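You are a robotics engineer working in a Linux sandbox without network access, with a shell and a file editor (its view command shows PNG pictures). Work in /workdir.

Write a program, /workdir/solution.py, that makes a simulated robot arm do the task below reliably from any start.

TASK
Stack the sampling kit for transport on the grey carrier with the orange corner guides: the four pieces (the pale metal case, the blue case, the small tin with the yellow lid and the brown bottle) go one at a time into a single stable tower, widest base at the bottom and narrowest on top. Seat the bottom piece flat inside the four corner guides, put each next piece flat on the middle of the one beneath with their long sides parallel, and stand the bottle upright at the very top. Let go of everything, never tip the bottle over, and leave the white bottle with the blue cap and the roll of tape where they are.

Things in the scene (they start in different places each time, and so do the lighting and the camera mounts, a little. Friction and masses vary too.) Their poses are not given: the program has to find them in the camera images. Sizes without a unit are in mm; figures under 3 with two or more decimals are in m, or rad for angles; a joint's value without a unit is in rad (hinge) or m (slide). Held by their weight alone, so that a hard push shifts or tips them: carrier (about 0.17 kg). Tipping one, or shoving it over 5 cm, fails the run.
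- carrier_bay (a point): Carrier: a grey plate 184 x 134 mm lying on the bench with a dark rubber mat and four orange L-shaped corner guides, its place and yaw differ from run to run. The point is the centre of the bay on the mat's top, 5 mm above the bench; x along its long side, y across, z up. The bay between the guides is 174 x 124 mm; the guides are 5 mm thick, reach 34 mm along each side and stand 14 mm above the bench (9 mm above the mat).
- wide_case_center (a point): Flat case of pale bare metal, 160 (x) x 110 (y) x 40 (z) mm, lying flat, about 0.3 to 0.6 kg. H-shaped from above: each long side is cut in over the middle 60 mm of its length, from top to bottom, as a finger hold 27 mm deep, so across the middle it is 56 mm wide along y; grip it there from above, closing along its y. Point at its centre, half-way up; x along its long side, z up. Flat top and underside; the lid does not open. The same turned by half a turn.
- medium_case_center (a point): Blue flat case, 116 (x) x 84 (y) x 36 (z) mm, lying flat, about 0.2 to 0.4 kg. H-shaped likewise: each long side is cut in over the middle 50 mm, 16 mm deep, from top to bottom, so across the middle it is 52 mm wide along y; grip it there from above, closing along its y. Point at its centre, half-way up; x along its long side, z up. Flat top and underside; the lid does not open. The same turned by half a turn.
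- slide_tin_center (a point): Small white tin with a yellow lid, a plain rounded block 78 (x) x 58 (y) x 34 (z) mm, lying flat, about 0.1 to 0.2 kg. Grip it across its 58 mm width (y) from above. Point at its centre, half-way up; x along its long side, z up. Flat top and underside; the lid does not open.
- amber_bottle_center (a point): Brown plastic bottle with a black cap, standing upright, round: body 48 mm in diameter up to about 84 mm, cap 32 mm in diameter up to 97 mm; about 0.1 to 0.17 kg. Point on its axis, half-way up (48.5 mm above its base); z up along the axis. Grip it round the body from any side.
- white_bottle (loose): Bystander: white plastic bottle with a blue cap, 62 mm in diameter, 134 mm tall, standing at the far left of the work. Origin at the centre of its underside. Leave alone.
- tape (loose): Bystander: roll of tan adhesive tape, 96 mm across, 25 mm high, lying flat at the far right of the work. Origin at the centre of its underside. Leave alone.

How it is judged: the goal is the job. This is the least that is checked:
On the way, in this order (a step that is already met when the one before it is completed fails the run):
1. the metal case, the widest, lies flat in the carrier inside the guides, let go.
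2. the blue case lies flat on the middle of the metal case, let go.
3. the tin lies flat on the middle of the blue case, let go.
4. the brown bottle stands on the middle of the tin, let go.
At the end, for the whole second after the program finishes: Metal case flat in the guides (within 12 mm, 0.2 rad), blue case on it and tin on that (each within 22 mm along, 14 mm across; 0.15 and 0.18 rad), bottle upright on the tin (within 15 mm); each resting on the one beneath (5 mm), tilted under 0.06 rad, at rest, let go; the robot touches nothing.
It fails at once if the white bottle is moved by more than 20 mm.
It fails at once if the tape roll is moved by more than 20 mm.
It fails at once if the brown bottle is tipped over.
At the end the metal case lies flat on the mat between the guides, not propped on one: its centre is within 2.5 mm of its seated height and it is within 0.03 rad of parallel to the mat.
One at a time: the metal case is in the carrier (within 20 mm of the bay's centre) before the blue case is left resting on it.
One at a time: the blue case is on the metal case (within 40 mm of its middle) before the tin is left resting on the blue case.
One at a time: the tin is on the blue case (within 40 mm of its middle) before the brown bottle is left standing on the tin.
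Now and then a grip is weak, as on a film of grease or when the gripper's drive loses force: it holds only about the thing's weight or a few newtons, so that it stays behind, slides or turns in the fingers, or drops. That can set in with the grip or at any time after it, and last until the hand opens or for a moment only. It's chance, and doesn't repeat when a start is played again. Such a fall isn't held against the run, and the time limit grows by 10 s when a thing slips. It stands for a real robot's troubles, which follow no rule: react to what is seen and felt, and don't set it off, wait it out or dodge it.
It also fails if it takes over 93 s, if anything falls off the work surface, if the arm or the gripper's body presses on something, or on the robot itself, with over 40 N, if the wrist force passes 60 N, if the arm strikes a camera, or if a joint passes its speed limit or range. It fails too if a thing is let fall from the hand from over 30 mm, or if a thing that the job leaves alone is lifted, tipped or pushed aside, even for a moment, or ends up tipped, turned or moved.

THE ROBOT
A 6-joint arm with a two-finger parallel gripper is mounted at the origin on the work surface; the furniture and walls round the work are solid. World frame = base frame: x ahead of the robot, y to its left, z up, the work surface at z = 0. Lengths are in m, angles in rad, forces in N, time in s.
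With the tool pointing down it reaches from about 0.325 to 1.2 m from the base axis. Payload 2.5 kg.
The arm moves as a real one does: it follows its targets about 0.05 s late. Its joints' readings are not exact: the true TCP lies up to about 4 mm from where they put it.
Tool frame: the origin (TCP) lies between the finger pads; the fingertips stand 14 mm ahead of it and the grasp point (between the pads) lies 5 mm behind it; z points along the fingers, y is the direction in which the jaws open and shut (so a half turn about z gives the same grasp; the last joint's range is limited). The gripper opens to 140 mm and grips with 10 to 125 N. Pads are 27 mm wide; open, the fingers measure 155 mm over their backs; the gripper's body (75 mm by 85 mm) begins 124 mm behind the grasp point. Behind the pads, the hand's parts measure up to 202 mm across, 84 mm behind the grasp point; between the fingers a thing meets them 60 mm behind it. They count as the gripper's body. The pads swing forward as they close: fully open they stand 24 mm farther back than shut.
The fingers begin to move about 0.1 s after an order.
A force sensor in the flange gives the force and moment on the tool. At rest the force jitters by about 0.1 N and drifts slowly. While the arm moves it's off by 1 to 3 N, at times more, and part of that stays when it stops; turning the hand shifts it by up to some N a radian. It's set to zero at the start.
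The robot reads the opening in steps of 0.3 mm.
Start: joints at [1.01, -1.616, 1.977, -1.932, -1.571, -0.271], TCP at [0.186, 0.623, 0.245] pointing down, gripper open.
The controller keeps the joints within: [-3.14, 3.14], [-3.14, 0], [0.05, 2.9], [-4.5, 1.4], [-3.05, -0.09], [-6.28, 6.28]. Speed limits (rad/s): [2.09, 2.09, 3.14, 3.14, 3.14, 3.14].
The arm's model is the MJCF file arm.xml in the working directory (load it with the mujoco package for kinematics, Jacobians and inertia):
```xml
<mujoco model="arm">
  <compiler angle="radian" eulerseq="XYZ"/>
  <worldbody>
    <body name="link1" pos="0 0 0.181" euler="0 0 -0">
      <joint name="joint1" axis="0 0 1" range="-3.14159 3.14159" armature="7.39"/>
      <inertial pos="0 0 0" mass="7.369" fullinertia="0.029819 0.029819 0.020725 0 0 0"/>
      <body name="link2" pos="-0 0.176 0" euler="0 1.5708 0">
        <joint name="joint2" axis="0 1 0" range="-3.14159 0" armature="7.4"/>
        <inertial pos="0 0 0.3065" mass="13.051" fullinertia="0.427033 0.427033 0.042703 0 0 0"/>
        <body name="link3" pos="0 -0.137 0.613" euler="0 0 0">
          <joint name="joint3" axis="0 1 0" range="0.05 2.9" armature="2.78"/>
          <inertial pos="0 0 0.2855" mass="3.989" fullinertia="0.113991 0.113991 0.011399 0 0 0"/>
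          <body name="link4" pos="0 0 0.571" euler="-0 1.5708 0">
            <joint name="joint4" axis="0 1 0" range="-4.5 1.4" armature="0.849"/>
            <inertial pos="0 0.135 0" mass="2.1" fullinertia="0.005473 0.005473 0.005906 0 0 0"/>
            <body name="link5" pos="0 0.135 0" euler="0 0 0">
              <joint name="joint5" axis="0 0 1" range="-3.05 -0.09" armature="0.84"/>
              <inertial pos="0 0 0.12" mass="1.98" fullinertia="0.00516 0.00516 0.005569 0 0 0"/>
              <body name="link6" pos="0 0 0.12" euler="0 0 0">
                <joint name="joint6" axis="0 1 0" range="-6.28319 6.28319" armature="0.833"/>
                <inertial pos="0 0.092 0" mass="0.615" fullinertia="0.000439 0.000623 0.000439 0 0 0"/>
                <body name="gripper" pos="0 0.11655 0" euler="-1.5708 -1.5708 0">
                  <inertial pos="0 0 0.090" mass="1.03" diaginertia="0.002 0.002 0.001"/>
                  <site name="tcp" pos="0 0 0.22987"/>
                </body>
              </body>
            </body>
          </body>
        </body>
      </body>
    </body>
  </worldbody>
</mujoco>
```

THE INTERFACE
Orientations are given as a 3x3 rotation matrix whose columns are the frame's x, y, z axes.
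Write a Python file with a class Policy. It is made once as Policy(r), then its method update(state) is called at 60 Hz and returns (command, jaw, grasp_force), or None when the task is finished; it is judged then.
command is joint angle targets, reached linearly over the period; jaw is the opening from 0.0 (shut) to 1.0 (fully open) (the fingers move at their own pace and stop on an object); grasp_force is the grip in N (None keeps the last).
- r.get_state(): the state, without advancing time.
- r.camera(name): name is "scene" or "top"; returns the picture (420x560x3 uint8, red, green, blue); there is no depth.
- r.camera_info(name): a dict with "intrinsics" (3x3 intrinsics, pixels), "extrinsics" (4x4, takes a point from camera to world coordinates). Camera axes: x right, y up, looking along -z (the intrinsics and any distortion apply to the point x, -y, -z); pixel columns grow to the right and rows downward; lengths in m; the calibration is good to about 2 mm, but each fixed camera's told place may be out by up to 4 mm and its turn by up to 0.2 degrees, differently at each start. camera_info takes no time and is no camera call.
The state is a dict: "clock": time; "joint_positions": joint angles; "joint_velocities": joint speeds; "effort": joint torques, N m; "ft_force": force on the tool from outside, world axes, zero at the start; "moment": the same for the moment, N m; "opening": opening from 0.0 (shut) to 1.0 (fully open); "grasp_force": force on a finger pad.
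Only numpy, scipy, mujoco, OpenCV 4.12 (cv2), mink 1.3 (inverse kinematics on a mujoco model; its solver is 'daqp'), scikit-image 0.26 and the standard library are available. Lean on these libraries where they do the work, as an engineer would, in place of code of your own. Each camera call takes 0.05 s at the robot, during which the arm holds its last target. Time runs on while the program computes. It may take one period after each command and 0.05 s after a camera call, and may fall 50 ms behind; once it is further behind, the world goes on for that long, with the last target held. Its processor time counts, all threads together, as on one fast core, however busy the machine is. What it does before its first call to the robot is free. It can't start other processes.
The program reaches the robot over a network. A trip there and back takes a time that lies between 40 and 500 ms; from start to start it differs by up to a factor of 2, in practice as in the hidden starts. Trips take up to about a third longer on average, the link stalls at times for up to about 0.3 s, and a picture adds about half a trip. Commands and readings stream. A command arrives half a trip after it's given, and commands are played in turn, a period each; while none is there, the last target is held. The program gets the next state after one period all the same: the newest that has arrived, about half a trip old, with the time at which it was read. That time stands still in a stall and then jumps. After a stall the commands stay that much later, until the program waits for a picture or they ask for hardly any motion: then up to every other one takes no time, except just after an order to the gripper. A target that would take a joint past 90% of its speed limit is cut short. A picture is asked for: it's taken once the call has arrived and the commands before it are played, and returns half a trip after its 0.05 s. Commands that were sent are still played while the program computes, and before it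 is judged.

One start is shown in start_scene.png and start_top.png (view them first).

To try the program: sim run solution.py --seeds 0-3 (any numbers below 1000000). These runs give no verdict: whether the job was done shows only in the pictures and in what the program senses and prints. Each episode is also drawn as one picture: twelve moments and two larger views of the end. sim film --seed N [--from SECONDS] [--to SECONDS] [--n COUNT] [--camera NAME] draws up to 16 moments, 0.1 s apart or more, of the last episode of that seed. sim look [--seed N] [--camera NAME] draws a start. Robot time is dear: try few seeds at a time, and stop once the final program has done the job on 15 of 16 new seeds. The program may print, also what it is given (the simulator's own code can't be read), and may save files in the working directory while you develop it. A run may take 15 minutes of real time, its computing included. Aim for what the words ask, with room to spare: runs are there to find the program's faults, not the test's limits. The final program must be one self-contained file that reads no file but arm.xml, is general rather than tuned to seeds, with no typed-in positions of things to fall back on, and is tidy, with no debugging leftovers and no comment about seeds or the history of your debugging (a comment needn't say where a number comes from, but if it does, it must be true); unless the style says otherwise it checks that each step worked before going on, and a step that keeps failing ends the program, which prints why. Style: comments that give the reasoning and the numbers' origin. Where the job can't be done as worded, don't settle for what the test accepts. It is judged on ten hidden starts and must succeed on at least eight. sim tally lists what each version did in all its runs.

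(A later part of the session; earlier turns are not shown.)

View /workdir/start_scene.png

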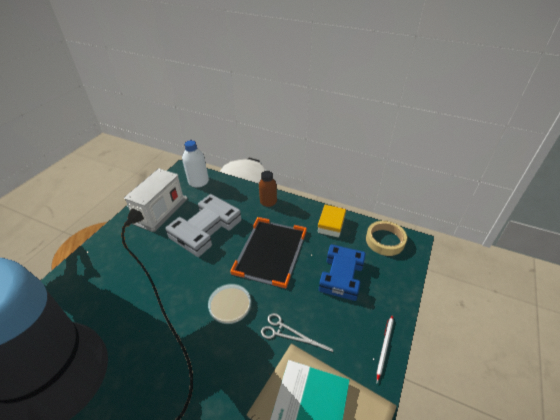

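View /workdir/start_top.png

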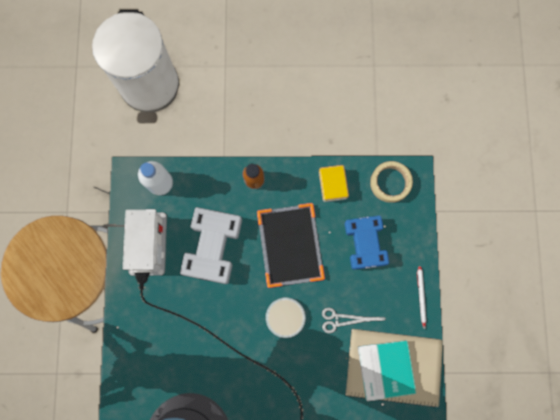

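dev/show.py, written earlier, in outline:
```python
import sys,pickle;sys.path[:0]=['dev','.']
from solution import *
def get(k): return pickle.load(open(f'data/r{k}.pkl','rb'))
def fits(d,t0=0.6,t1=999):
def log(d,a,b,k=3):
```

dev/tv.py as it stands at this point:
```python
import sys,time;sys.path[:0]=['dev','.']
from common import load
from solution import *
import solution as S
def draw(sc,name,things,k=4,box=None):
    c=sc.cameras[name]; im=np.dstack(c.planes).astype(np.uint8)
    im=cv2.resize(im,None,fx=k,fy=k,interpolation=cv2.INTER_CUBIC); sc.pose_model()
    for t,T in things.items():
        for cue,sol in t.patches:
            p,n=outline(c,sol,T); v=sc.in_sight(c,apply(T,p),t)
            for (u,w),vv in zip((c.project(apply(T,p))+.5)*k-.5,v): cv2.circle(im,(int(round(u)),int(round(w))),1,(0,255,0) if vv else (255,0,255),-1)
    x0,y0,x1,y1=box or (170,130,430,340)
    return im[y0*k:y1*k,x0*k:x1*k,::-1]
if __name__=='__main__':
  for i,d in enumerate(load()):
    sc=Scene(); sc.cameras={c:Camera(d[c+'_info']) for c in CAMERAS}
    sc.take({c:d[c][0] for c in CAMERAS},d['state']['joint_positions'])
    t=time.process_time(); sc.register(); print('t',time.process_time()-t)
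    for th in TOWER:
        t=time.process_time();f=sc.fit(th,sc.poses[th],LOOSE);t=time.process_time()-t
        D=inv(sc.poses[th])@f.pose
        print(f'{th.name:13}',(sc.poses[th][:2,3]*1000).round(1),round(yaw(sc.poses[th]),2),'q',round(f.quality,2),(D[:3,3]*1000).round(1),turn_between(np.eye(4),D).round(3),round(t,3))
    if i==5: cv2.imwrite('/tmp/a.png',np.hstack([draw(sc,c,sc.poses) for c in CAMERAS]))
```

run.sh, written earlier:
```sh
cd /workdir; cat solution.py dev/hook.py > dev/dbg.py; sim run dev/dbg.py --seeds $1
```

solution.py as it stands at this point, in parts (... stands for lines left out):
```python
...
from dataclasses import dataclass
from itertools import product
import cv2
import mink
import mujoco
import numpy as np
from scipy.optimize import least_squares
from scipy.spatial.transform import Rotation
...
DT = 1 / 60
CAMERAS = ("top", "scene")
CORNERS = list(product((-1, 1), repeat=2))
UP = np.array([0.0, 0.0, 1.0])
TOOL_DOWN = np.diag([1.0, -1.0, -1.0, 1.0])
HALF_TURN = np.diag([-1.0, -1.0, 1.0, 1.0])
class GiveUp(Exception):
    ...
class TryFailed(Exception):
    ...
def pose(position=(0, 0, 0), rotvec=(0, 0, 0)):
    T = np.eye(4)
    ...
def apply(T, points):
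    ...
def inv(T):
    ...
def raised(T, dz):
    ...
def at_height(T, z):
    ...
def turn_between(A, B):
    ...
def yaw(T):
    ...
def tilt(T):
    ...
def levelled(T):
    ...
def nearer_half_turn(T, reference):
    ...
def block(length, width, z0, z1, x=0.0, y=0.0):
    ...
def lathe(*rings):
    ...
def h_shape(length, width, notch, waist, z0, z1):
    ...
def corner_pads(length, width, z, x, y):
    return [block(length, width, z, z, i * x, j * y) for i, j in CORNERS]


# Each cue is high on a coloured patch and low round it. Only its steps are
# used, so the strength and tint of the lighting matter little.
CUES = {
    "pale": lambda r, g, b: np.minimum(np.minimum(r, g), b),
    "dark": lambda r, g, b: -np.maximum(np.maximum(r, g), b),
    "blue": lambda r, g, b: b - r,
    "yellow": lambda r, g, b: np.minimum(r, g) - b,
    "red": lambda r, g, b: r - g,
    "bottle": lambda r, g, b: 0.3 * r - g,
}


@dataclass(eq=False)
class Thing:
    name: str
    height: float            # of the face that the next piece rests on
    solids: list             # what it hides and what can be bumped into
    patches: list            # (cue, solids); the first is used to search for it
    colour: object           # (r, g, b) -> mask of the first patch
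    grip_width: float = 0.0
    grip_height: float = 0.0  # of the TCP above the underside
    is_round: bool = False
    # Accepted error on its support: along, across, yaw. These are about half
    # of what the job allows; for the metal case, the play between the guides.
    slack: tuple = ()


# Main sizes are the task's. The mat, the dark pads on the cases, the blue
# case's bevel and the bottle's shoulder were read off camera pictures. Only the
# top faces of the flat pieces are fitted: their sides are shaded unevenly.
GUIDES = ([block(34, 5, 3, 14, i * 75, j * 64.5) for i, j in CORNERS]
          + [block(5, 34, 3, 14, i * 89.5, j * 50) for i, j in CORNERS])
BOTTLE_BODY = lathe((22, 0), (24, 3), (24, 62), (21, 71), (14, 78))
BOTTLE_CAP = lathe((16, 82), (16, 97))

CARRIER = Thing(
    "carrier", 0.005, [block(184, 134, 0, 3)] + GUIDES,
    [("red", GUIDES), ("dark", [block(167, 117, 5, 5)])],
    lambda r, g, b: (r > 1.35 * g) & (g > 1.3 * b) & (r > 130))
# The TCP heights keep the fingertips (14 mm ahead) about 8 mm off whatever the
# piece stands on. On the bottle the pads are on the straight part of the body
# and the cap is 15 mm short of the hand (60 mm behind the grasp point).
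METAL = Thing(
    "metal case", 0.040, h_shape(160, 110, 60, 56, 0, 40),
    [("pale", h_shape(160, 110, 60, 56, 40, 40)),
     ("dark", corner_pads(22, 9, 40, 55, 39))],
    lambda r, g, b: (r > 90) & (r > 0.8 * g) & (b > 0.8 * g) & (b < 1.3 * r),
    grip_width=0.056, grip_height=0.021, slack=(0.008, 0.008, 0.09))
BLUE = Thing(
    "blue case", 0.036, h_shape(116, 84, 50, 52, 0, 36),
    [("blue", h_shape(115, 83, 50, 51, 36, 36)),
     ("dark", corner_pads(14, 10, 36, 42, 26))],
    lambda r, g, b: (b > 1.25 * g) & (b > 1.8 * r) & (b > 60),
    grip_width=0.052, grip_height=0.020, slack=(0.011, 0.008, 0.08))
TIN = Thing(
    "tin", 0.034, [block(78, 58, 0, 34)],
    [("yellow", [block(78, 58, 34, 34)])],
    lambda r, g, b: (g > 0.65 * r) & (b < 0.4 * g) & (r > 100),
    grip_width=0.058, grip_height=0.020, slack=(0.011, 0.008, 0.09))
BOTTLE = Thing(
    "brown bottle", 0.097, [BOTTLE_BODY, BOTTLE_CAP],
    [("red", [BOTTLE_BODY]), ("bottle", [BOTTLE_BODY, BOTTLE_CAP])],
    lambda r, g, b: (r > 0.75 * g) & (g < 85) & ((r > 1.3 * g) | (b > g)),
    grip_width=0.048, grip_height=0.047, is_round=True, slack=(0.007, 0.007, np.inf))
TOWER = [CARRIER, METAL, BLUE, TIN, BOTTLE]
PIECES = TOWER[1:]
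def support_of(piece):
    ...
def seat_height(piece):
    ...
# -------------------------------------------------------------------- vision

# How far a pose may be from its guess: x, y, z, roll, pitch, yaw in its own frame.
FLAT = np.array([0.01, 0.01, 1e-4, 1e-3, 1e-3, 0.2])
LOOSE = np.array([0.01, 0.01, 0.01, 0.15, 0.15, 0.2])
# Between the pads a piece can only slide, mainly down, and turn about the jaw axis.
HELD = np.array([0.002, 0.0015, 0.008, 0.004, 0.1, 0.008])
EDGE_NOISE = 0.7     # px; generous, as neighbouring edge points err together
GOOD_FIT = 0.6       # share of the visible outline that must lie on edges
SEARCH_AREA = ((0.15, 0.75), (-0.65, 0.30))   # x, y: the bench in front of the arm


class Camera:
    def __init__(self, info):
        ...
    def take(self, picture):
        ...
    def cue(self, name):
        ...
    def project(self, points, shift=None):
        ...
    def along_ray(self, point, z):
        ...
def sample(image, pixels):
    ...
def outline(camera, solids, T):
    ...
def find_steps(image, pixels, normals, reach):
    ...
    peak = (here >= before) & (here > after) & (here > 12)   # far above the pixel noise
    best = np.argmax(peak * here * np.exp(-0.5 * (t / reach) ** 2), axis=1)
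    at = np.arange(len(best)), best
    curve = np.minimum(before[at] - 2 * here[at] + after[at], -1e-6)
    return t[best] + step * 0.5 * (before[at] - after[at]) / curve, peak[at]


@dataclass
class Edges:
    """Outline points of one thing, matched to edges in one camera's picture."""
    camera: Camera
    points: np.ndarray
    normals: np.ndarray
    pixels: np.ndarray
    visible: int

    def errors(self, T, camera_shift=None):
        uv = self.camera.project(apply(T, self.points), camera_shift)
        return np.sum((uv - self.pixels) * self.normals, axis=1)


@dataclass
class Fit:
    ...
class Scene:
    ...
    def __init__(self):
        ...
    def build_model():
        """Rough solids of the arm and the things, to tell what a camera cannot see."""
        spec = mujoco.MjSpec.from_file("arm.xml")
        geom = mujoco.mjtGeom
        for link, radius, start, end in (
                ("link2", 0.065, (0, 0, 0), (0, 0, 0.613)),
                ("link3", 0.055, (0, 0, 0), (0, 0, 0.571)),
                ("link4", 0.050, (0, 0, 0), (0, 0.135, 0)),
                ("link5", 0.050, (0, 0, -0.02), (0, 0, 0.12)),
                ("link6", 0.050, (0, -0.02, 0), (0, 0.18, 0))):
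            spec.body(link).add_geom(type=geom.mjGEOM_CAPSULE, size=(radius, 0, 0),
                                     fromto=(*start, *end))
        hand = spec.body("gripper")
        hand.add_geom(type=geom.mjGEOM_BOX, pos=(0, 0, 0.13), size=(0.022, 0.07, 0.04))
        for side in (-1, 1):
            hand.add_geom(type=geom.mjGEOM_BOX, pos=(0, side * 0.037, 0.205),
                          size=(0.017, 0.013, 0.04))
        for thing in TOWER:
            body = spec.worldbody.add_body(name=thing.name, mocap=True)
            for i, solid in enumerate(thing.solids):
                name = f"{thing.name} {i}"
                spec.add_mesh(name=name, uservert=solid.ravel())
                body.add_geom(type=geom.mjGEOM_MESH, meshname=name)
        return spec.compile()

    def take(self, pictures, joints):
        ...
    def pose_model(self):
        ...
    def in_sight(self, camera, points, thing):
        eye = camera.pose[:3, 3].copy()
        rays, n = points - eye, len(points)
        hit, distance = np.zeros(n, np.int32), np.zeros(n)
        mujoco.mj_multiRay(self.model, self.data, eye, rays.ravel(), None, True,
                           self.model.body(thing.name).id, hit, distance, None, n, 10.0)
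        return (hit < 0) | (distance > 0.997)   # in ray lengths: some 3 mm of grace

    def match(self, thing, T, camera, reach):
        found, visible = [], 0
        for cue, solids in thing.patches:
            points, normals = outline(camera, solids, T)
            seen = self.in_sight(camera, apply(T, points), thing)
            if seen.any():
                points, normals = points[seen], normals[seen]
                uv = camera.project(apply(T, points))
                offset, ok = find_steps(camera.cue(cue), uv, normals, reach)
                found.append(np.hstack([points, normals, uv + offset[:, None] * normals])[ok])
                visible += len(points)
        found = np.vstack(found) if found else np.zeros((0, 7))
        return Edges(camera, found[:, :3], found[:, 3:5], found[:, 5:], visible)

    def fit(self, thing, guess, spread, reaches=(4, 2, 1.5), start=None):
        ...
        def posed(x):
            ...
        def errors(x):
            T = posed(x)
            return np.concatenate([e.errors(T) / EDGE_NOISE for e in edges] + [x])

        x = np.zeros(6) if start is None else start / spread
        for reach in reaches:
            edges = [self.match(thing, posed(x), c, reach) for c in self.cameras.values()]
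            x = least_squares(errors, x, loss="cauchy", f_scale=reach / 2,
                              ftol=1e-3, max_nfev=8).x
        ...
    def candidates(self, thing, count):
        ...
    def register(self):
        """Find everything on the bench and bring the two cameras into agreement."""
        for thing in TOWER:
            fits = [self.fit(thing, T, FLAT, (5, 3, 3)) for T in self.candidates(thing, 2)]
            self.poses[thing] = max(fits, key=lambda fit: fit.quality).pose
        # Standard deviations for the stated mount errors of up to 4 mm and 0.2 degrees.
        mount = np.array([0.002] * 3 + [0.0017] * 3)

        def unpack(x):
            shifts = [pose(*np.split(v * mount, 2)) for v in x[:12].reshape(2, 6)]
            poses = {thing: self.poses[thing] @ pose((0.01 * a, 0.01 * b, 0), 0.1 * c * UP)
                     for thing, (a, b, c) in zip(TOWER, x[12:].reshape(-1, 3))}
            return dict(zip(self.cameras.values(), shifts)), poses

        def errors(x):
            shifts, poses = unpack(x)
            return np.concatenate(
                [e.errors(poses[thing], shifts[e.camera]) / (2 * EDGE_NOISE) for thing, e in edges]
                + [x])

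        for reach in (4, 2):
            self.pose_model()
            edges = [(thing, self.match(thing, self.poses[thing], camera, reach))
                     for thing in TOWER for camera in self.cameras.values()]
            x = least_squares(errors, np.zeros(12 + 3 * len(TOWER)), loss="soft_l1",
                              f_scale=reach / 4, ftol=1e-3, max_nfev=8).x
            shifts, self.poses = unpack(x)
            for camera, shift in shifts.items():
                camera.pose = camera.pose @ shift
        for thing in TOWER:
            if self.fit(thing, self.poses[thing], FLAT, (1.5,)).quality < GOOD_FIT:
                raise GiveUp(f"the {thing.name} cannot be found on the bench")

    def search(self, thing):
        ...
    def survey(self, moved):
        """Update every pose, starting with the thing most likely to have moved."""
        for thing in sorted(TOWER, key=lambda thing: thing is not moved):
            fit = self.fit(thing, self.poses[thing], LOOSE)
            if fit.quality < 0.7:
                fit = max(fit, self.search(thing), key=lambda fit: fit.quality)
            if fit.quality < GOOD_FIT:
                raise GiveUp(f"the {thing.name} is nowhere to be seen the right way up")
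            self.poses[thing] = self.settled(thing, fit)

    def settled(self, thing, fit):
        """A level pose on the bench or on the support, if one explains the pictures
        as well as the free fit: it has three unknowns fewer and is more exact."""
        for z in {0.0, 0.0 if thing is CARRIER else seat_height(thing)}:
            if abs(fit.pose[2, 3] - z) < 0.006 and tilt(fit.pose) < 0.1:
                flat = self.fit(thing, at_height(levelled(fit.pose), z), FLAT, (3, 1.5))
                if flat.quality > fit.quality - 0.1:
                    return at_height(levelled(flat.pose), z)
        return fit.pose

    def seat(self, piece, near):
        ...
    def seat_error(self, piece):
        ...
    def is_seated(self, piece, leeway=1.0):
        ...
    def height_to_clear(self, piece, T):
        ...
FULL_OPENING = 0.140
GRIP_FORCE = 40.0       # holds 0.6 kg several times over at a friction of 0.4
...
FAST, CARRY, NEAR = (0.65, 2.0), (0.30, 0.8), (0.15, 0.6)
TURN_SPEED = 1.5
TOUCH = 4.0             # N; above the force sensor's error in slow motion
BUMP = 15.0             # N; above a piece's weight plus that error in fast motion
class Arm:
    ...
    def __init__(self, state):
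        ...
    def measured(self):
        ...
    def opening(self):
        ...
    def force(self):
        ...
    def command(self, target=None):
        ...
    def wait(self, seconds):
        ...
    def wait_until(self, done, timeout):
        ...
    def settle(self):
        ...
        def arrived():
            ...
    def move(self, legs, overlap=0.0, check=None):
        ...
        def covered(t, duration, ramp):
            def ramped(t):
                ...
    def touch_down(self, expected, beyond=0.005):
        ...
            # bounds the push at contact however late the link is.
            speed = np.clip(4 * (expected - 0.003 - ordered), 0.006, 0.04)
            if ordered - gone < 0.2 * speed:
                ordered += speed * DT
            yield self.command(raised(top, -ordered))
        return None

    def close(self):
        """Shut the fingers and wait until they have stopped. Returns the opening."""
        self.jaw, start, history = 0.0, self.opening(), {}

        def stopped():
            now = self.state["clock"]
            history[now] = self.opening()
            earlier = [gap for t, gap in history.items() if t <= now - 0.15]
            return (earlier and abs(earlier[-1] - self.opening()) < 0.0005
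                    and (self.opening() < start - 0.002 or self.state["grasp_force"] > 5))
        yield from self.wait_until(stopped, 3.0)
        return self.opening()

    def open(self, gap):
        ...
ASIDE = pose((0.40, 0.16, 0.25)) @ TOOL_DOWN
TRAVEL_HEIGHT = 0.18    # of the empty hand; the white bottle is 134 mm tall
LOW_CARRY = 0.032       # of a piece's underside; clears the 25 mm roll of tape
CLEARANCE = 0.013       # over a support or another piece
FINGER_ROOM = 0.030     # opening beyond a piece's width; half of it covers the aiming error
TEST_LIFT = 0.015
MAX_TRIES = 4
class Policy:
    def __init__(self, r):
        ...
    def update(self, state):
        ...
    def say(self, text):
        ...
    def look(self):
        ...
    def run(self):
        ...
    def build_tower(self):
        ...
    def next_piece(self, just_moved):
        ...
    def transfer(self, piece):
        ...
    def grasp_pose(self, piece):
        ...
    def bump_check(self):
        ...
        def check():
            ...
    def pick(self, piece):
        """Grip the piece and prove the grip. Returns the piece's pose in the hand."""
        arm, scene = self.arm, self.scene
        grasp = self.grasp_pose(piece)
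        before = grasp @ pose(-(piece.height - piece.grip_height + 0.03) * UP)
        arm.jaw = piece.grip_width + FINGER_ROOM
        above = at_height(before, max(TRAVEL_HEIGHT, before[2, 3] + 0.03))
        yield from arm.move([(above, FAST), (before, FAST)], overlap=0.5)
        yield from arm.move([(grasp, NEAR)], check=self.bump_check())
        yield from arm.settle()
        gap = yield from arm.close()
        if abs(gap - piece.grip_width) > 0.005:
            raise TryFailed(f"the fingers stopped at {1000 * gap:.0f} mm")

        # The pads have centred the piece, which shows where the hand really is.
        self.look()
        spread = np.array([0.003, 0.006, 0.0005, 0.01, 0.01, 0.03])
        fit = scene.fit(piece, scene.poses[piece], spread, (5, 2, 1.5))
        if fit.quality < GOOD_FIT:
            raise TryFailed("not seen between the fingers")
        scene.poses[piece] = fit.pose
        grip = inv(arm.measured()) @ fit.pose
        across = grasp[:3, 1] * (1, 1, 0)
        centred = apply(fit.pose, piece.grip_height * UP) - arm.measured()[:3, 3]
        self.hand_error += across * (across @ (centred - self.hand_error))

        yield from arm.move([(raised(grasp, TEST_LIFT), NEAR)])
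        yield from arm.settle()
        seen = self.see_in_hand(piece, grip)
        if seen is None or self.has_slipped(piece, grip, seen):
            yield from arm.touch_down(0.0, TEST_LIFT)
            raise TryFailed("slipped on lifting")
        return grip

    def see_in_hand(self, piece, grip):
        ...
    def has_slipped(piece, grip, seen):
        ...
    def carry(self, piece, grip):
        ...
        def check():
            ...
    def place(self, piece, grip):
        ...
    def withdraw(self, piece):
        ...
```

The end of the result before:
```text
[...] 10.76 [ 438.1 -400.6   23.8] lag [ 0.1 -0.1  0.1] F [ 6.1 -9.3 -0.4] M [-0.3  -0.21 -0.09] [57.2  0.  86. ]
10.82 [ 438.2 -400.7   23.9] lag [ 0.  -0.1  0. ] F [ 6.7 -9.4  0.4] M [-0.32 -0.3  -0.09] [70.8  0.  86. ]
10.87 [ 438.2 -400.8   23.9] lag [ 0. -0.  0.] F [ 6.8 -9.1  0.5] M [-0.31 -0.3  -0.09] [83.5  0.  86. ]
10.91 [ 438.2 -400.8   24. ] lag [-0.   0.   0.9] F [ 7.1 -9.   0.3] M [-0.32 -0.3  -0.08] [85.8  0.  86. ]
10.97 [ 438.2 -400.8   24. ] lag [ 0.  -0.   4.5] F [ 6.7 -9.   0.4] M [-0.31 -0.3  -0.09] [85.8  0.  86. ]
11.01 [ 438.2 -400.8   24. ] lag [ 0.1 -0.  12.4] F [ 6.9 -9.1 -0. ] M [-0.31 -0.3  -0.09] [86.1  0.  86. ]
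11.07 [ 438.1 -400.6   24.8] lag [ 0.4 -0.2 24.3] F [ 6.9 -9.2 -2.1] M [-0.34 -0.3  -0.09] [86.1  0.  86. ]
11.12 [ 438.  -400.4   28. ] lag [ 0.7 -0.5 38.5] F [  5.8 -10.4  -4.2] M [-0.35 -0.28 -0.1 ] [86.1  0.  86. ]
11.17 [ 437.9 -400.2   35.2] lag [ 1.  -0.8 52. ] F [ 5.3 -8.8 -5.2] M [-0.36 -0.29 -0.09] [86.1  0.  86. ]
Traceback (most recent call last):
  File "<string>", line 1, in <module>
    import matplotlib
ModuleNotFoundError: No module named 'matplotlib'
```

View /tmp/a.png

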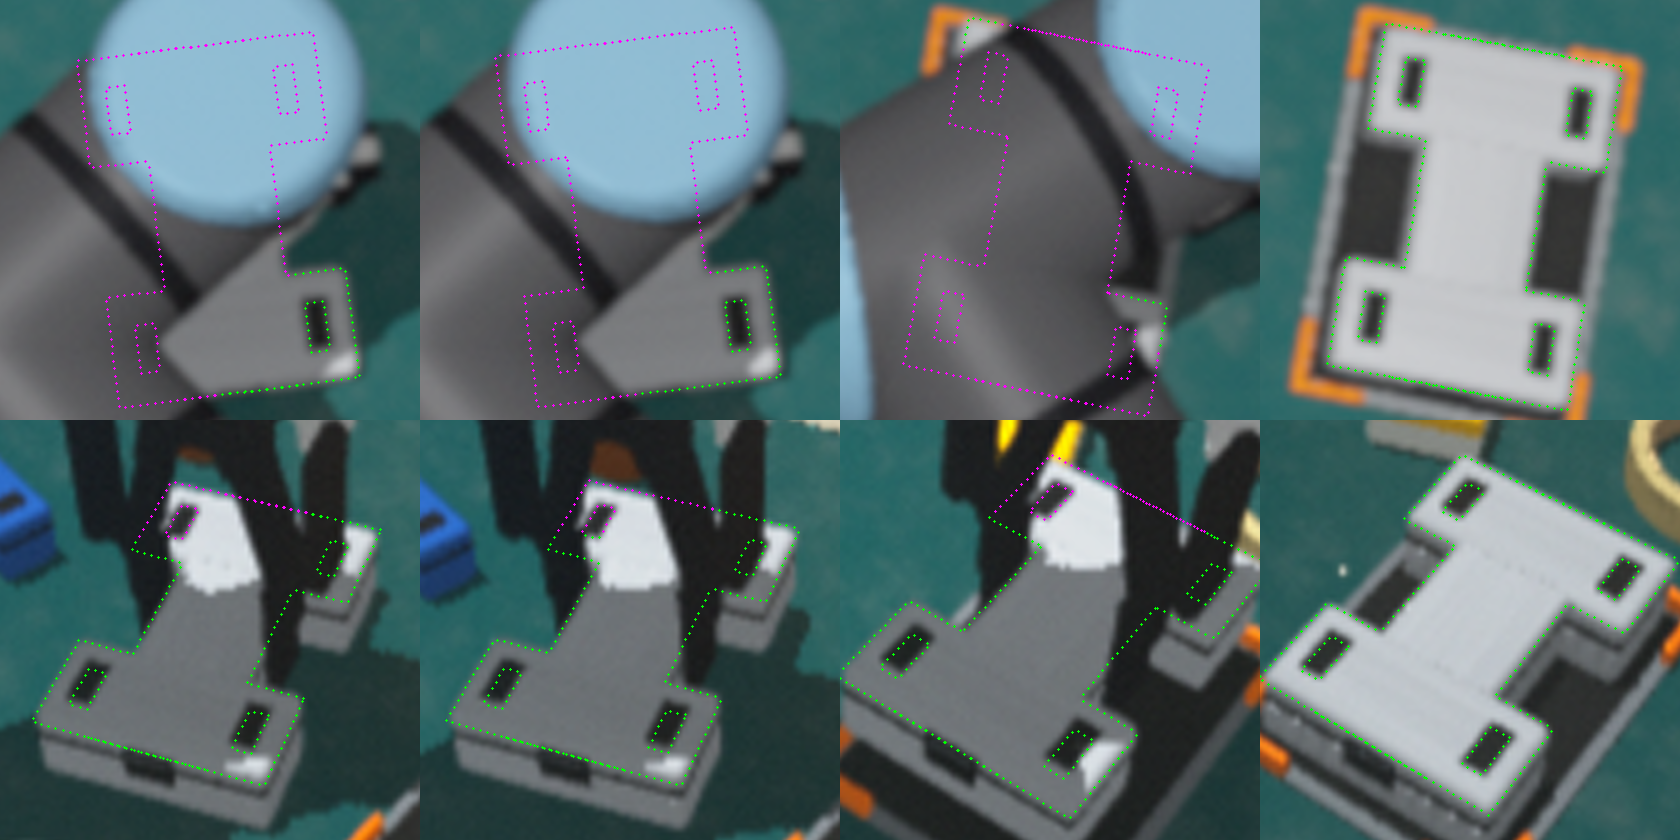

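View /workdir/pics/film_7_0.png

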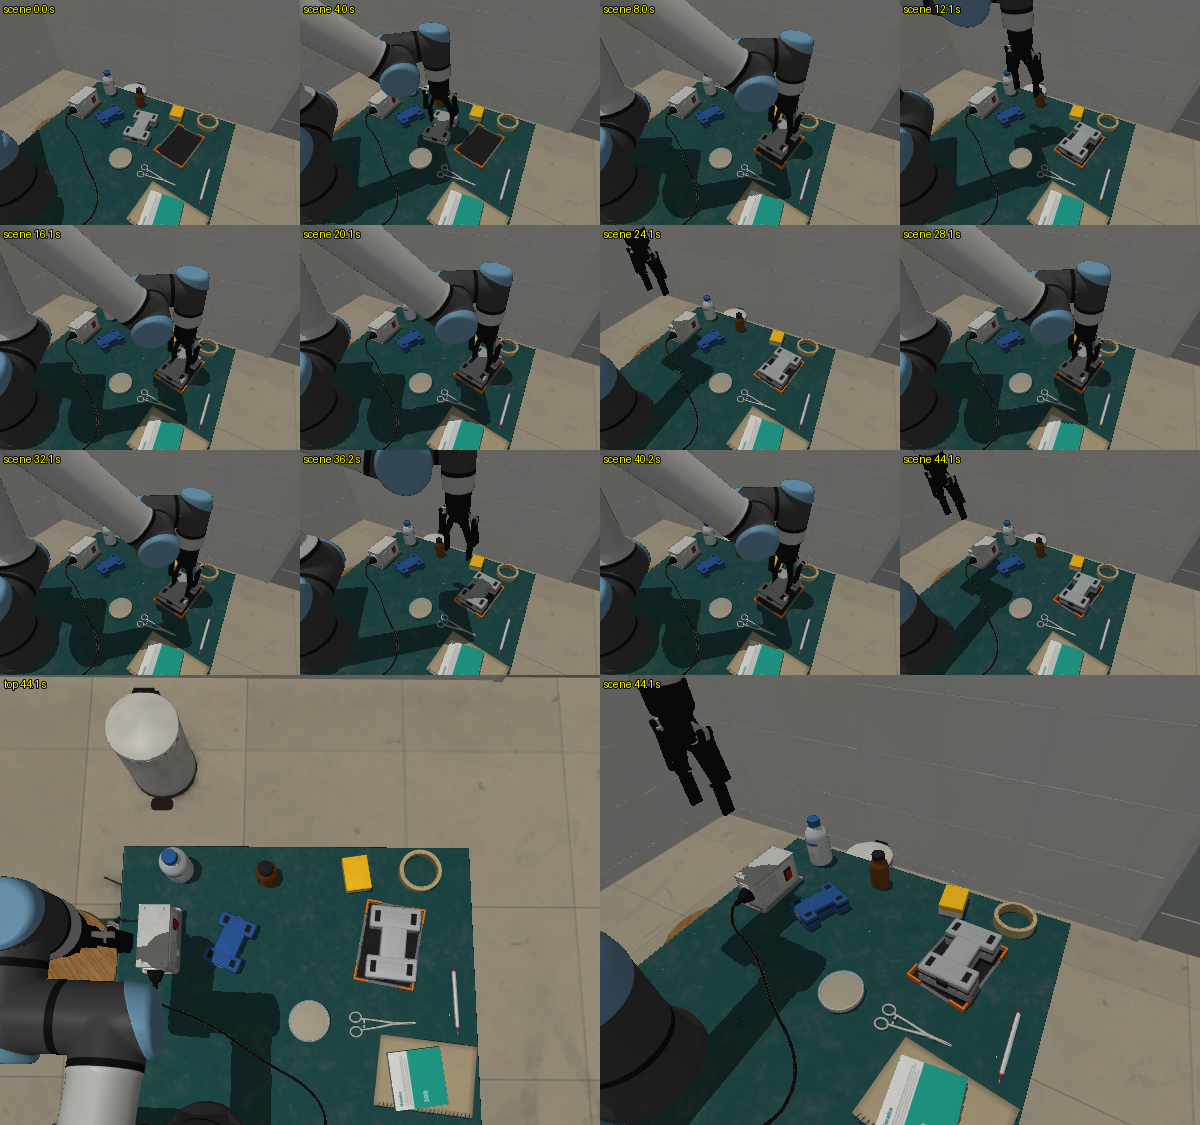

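```bash
cd /workdir; cat > dev/occ.py <<'E'
import sys;sys.path[:0]=['dev']
from show import *
d=get(sys.argv[1]); sc=Scene(); sc.cameras={c:Camera(d['info'][c]) for c in CAMERAS}; out=[]
for i in map(int,sys.argv[2:]):
  l=d['looks'][i]; col=[]
  sc.take(l['im'],l['q']); sc.pose_model()
  for cn,c in sc.cameras.items():
    c.pose=l['cam'][cn]
    u,v=c.project(l['hand'][:3,3]+.08*UP).astype(int);R=75
    U,V=np.meshgrid(np.arange(u-R,u+R),np.arange(v-R,v+R))
    ray=np.stack([U,V,U*0+1],-1).reshape(-1,3)@np.linalg.inv(c.K).T@c.pose[:3,:3].T*1.5
    a=sc.in_sight(c,c.pose[:3,3]+ray,METAL).reshape(U.shape)
    g=np.zeros(1,np.int32)
    b=np.array([mujoco.mj_ray(sc.model,sc.data,c.pose[:3,3].copy(),r,None,True,-1,g)<0 for r in ray]).reshape(U.shape)
    print((a!=b).sum())
    im=cv2.resize(cv2.getRectSubPix(l['im'][cn],(2*R,2*R),(u-.5,v-.5)),None,fx=4,fy=4,interpolation=cv2.INTER_CUBIC)
    im=(255*(im/255)**.6).astype(np.uint8)
    for m,colr in ((a,(255,0,0)),(b,(0,255,0))):
        cs,_=cv2.findContours(cv2.resize((~m).astype(np.uint8),None,fx=4,fy=4,interpolation=0),cv2.RETR_LIST,1); cv2.drawContours(im,cs,-1,colr,1)
    col.append(im[...,::-1])
  out.append(np.vstack(col))
cv2.imwrite('/tmp/a.png',np.hstack(out))
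E
python dev/occ.py 286994 1 3 4
```

View /tmp/a.png

```text
47
1467
560
1771
77
3079
```

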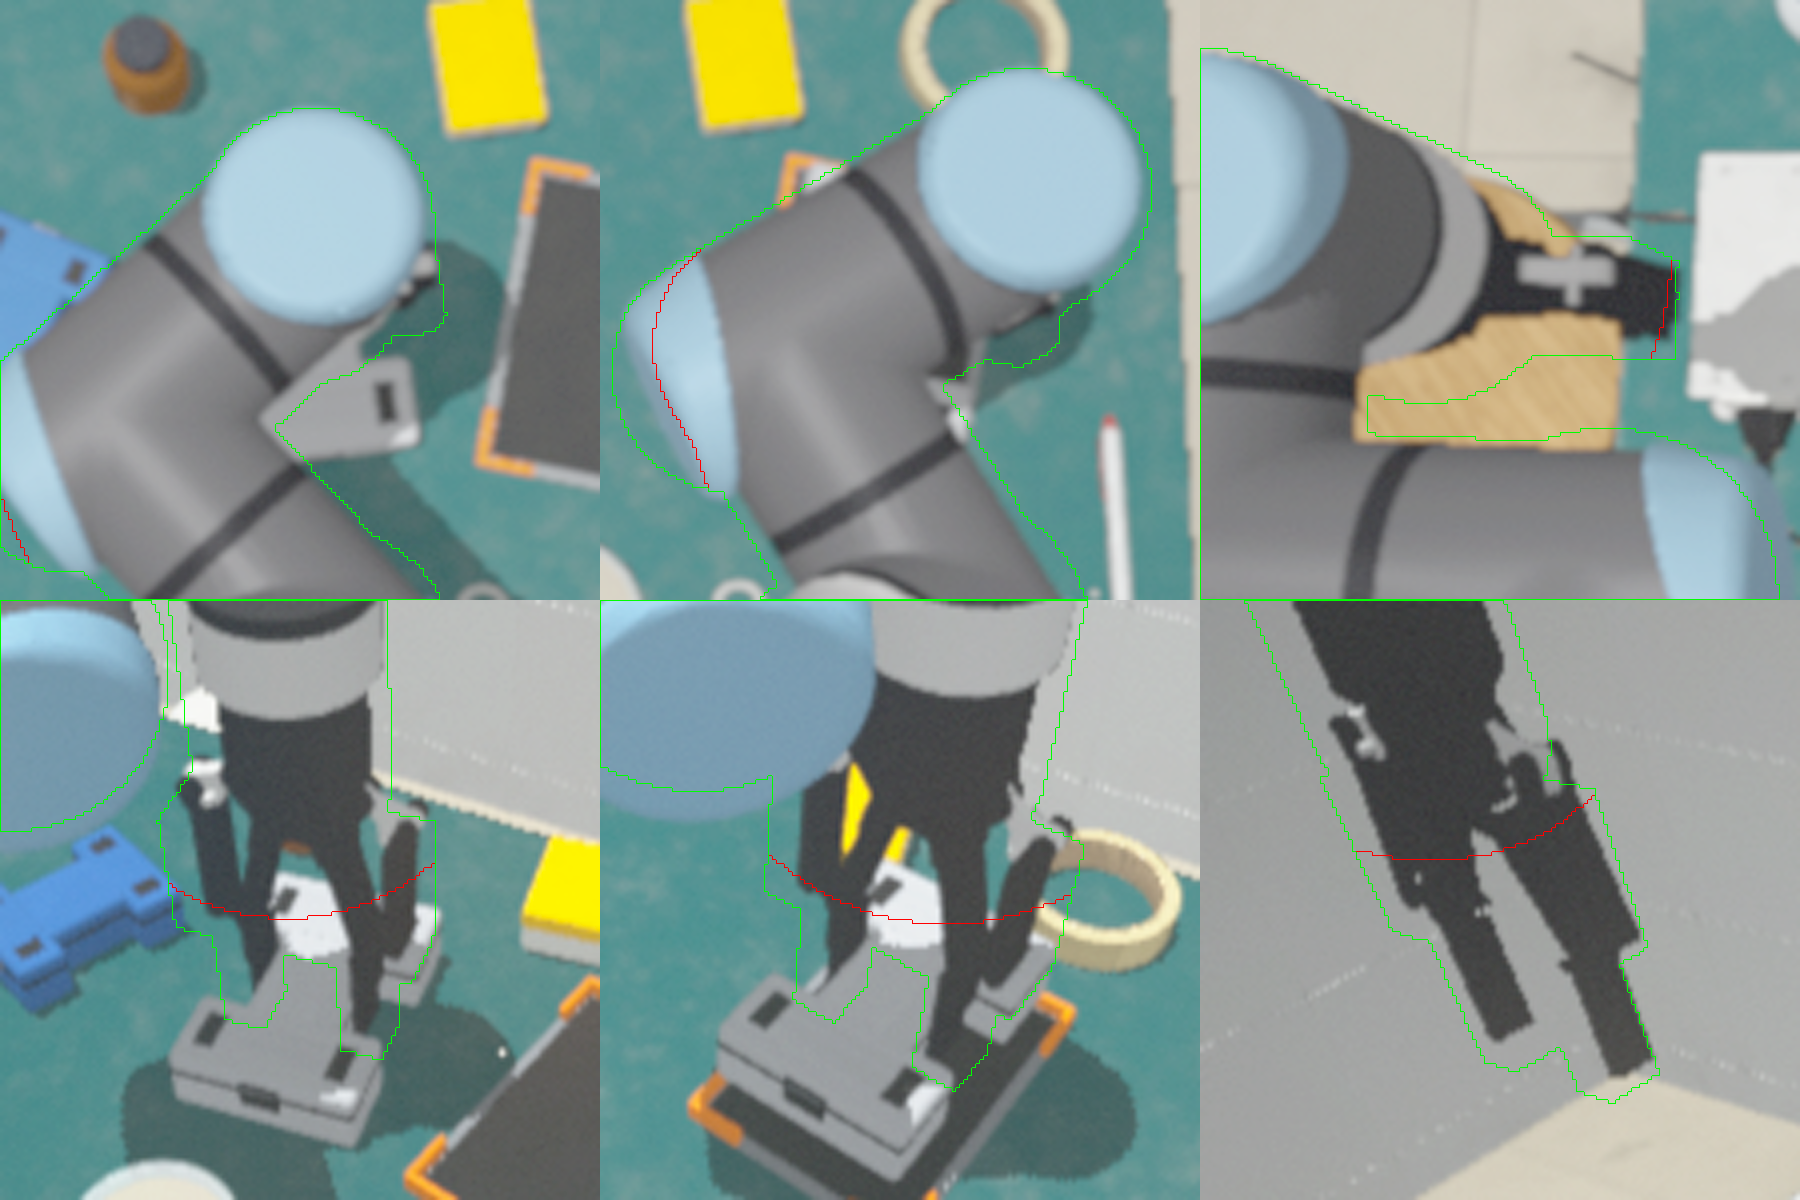

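```bash
cd /workdir; python - <<'E'
s=open('solution.py').read()
def rep(a,b):
    global s
    assert s.count(a)==1,a
    s=s.replace(a,b)
rep(s[s.index('        hand = spec.body("gripper")'):s.index('        for thing in TOWER:\n            body = spec.world')],'''        hand = spec.body("gripper")   # as seen in pictures, holding a piece
        for side in (-1, 1):
            for y, z, size in ((0.034, 0.203, (0.015, 0.008, 0.041)),
                               (0.026, 0.135, (0.019, 0.012, 0.030)),
                               (0.056, 0.140, (0.014, 0.016, 0.045))):
                hand.add_geom(type=geom.mjGEOM_BOX, pos=(0, side * y, z), size=size)
''')
rep('("link5", 0.050, (0, 0, -0.02), (0, 0, 0.12)),\n                ("link6", 0.050, (0, -0.02, 0), (0, 0.18, 0))):','("link5", 0.055, (0, 0, -0.03), (0, 0, 0.12)),\n                ("link6", 0.052, (0, -0.02, 0), (0, 0.17, 0))):')
rep(s[s.index('        rays, n = points - eye'):s.index('    def match(')],'''        own, hit = self.model.body(thing.name).id, np.zeros(1, np.int32)
        distance = np.array([mujoco.mj_ray(self.model, self.data, eye, ray, None, True, own, hit)
                             for ray in points - eye])
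        return (distance < 0) | (distance > 0.997)   # in ray lengths: some 3 mm of grace

''')
rep('''    def errors(self, T, camera_shift=None):
        uv = self.camera.project(apply(self.points''' if 0 else '''@dataclass
class Fit:''','''def robust(errors, scale):
    """Residuals whose squares sum to the Cauchy loss: stray edges count for
    little, while the priors beside them stay Gaussian."""
    return np.sign(errors) * scale * np.sqrt(np.log1p((errors / scale) ** 2)) / EDGE_NOISE


@dataclass
class Fit:''')
rep('[e.errors(T) / EDGE_NOISE for e in edges]','[robust(e.errors(T), reach / 3) for e in edges]')
rep('''least_squares(errors, x, loss="cauchy", f_scale=reach / 2,
                              ftol=1e-3, max_nfev=8).x''','least_squares(errors, x, ftol=1e-3, max_nfev=8).x')
rep('''[e.errors(poses[thing], shifts[e.camera]) / (2 * EDGE_NOISE) for thing, e in edges]
                + [x])''','''[robust(e.errors(poses[thing], shifts[e.camera]), reach / 3) for thing, e in edges]
                + [x])''')
rep('''np.zeros(12 + 3 * len(TOWER)), loss="soft_l1",
                              f_scale=reach / 4, ftol=1e-3, max_nfev=8).x''','np.zeros(12 + 3 * len(TOWER)), ftol=1e-3, max_nfev=8).x')
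rep('EDGE_NOISE = 0.7 ','EDGE_NOISE = 1.0 ')
rep('self.poses[thing] = max(fits, key=lambda fit: fit.quality).pose\n','self.poses[thing] = at_height(levelled(max(fits, key=lambda fit: fit.quality).pose), 0)\n')
rep('''        for z in {0.0, 0.0 if thing is CARRIER else seat_height(thing)}:
            if abs(fit.pose[2, 3] - z) < 0.006 and tilt(fit.pose) < 0.1:
                flat = self.fit(thing, at_height(levelled(fit.pose), z), FLAT, (3, 1.5))
                if flat.quality > fit.quality - 0.1:
                    return at_height(levelled(flat.pose), z)
''','''        z = min(0.0, seat_height(thing), key=lambda z: abs(z - fit.pose[2, 3]))
        if abs(fit.pose[2, 3] - z) < 0.006 and tilt(fit.pose) < 0.1:
            flat = self.fit(thing, at_height(levelled(fit.pose), z), FLAT, (3, 1.5))
            if flat.quality > fit.quality - 0.1:
                return at_height(levelled(flat.pose), z)
''')
rep('spread = np.array([0.003, 0.006, 0.0005, 0.01, 0.01, 0.03])','spread = np.array([0.003, 0.006, 1e-4, 1e-3, 1e-3, 0.03])')
rep('''[("pale", h_shape(160, 110, 60, 56, 40, 40)),''','''[("pale", h_shape(160, 110, 60, 56, 2, 39)),''')
rep('''        self.jaw, start, history = 0.0, self.opening(), {}
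''','''        start, history = self.opening(), {}
        while self.jaw > width - 0.004:   # gently, so the first pad does not knock the piece
            self.jaw -= 0.08 * DT
            yield self.command()
        self.jaw = 0.0
''')
rep('def close(self):','def close(self, width):')
rep('arm.close()','arm.close(piece.grip_width)')
s=s.replace('if fit.quality < GOOD_FIT:\n            raise TryFailed("not seen between','if fit.quality < 0.4:\n            raise TryFailed("not seen between').replace('''        if fit.quality < GOOD_FIT:
            return None''','''        if fit.quality < 0.4:
            return None''')
open('solution.py','w').write(s)
E
python dev/tv.py | grep -v carrier; sh dev/run.sh 0-1
```

```text
t 2.7085510490000004
metal case    [ 437.4 -418.4] 2.94 q 0.85 [-0.3  0.6 -0.6] [ 0.019  0.005 -0.001] 0.068
blue case     [425.8 -45.8] 0.02 q 0.96 [ 0.6  0.8 -0.9] [ 0.014 -0.009  0.   ] 0.058
tin           [ 593.1 -124.5] 3.06 q 0.99 [-0.  -0.7 -1. ] [-0.014 -0.013  0.002] 0.034
brown bottle  [ 594.1 -304.5] 0.02 q 0.95 [ 0.2 -0.6 -0.1] [-0.015 -0.004 -0.   ] 0.045
t 3.3932784079999996
metal case    [ 433.9 -219.3] 2.87 q 0.94 [-0.1  0.3 -0.1] [ 0.012  0.006 -0.002] 0.064
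blue case     [ 427.6 -405.3] 2.86 q 0.95 [-0.4  0.5 -0.4] [ 0.015  0.008 -0.002] 0.058
tin           [ 592.1 -319.3] 0.19 q 0.98 [-0.3 -0.  -0.2] [-0.001  0.012  0.   ] 0.037
brown bottle  [ 593.3 -134.2] 0.01 q 0.89 [ 0.5  0.1 -0.2] [ 0.002 -0.011  0.   ] 0.059
t 2.2919271119999998
metal case    [ 433.7 -418.9] 3.09 q 0.8 [-0.5  0.2 -1.2] [ 0.006  0.002 -0.001] 0.063
blue case     [431.8 -31.7] 0.03 q 0.94 [ 0.6  1.1 -0.9] [ 0.024 -0.011  0.001] 0.054
tin           [ 595.2 -139.4] 3.0 q 0.98 [-0.3 -2.1 -1.3] [-0.06  -0.008  0.007] 0.027
brown bottle  [ 587.9 -329.5] -0.03 q 0.9 [-0.1  0.4 -0.3] [ 0.009  0.005 -0.   ] 0.044
t 2.1291753910000004
metal case    [ 436.8 -217.1] 0.13 q 0.93 [ 0.1  0.2 -0.5] [0.007 0.004 0.001] 0.067
blue case     [433.6 -45.6] 2.74 q 0.98 [ 0.3 -0.4  0.1] [-0.011 -0.008  0.003] 0.062
tin           [ 588.3 -325.7] 0.14 q 0.99 [ 0.2 -0.4 -1.7] [-0.01   0.015 -0.001] 0.039
brown bottle  [ 584.3 -125. ] 0.02 q 0.91 [ 0.2 -0.6 -0.4] [-0.017 -0.001 -0.   ] 0.042
t 2.045968317
metal case    [ 431.3 -228.8] 2.95 q 0.89 [-0.   0.2 -0.2] [ 0.005  0.002 -0.   ] 0.043
blue case     [ 434.2 -410.1] -0.02 q 0.97 [ 0.5 -0.4 -0.4] [-0.009 -0.009 -0.001] 0.044
tin           [ 593.9 -332.2] 0.19 q 0.99 [-0.4 -0.9 -0.5] [-0.028  0.017 -0.004] 0.022
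brown bottle  [ 592.9 -118.4] 0.02 q 0.91 [-0.6 -0.6 -1.1] [-0.017  0.022  0.   ] 0.029
t 2.2330366060000006
metal case    [437.5 -32.8] 2.87 q 0.83 [0.1 0.3 0.3] [-0.001 -0.     0.001] 0.052
blue case     [ 425.1 -226.6] 2.93 q 0.98 [-0.4 -0.3 -1.1] [-0.002  0.002 -0.   ] 0.041
tin           [ 588.2 -304.9] -0.05 q 0.99 [ 0.7  0.1 -1.8] [0.004 0.004 0.002] 0.023
brown bottle  [ 598.8 -118.4] 0.02 q 0.9 [0.3 0.8 0. ] [ 0.02  -0.007  0.   ] 0.032
seed 0: ran (66.7 s, 2.42 s of it while the program computed)
  peaks (forces smoothed over 0.04 s; joint_speed as a share of its limit): {'wrist_N': 17.19, 'joint_speed': 0.74}
  printed:
      9.9 s: touch 0.021729063955327088 expected 0.02068155732571851
     12.3 s: metal case is [-0.3  0.3  0. ] mm from its seat, turned -0.002 and tilted 0.000 rad
     21.5 s: touch 0.012903983045215922 expected 0.009761276860601895
     23.9 s: blue case is [-3.7 -0.4  0. ] mm from its seat, turned 0.010 and tilted 0.000 rad
     32.5 s: tin: slipped on lifting
     34.9 s: tin is [142.9 103.9 -81. ] mm from its seat, turned 0.330 and tilted 0.000 rad
     42.4 s: tin: slipped on lifting
     44.7 s: tin is [142.4 104.8 -81. ] mm from its seat, turned 0.337 and tilted 0.000 rad
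     52.4 s: tin: slipped on lifting
     54.8 s: tin is [142.  105.5 -81. ] mm from its seat, turned 0.342 and tilted 0.000 rad
     62.3 s: tin: slipped on lifting
     64.7 s: tin is [141.6 106.4 -81. ] mm from its seat, turned 0.348 and tilted 0.000 rad
     64.7 s: giving up: the tin is not in place after 4 tries
    LOG 286994
seed 1: ran (45.67 s, 1.23 s of it while the program computed)
  peaks (forces smoothed over 0.04 s; joint_speed as a share of its limit): {'wrist_N': 13.68, 'joint_speed': 0.74}
  printed:
     10.2 s: touch 0.021562059340267836 expected 0.02085756877980353
     12.3 s: metal case is [0.4 0.3 0. ] mm from its seat, turned -0.000 and tilted 0.000 rad
     20.6 s: touch 0.012941506993887936 expected 0.01175388937109064
     22.5 s: blue case is [-2.1 -0.9  0. ] mm from its seat, turned -0.006 and tilted 0.000 rad
     30.9 s: touch 0.00823472581348042 expected 0.013077416811432555
     32.8 s: tin is [3.6 0.5 0. ] mm from its seat, turned 0.010 and tilted 0.000 rad
     42.0 s: touch 0.012804150502273293 expected 0.012559291463545827
     43.9 s: giving up: the brown bottle is nowhere to be seen the right way up
    LOG 289244
seed 0 drawn, picture: /workdir/pics/film_9_0.png
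seed 1 drawn, picture: /workdir/pics/film_9_1.png
2 run
```

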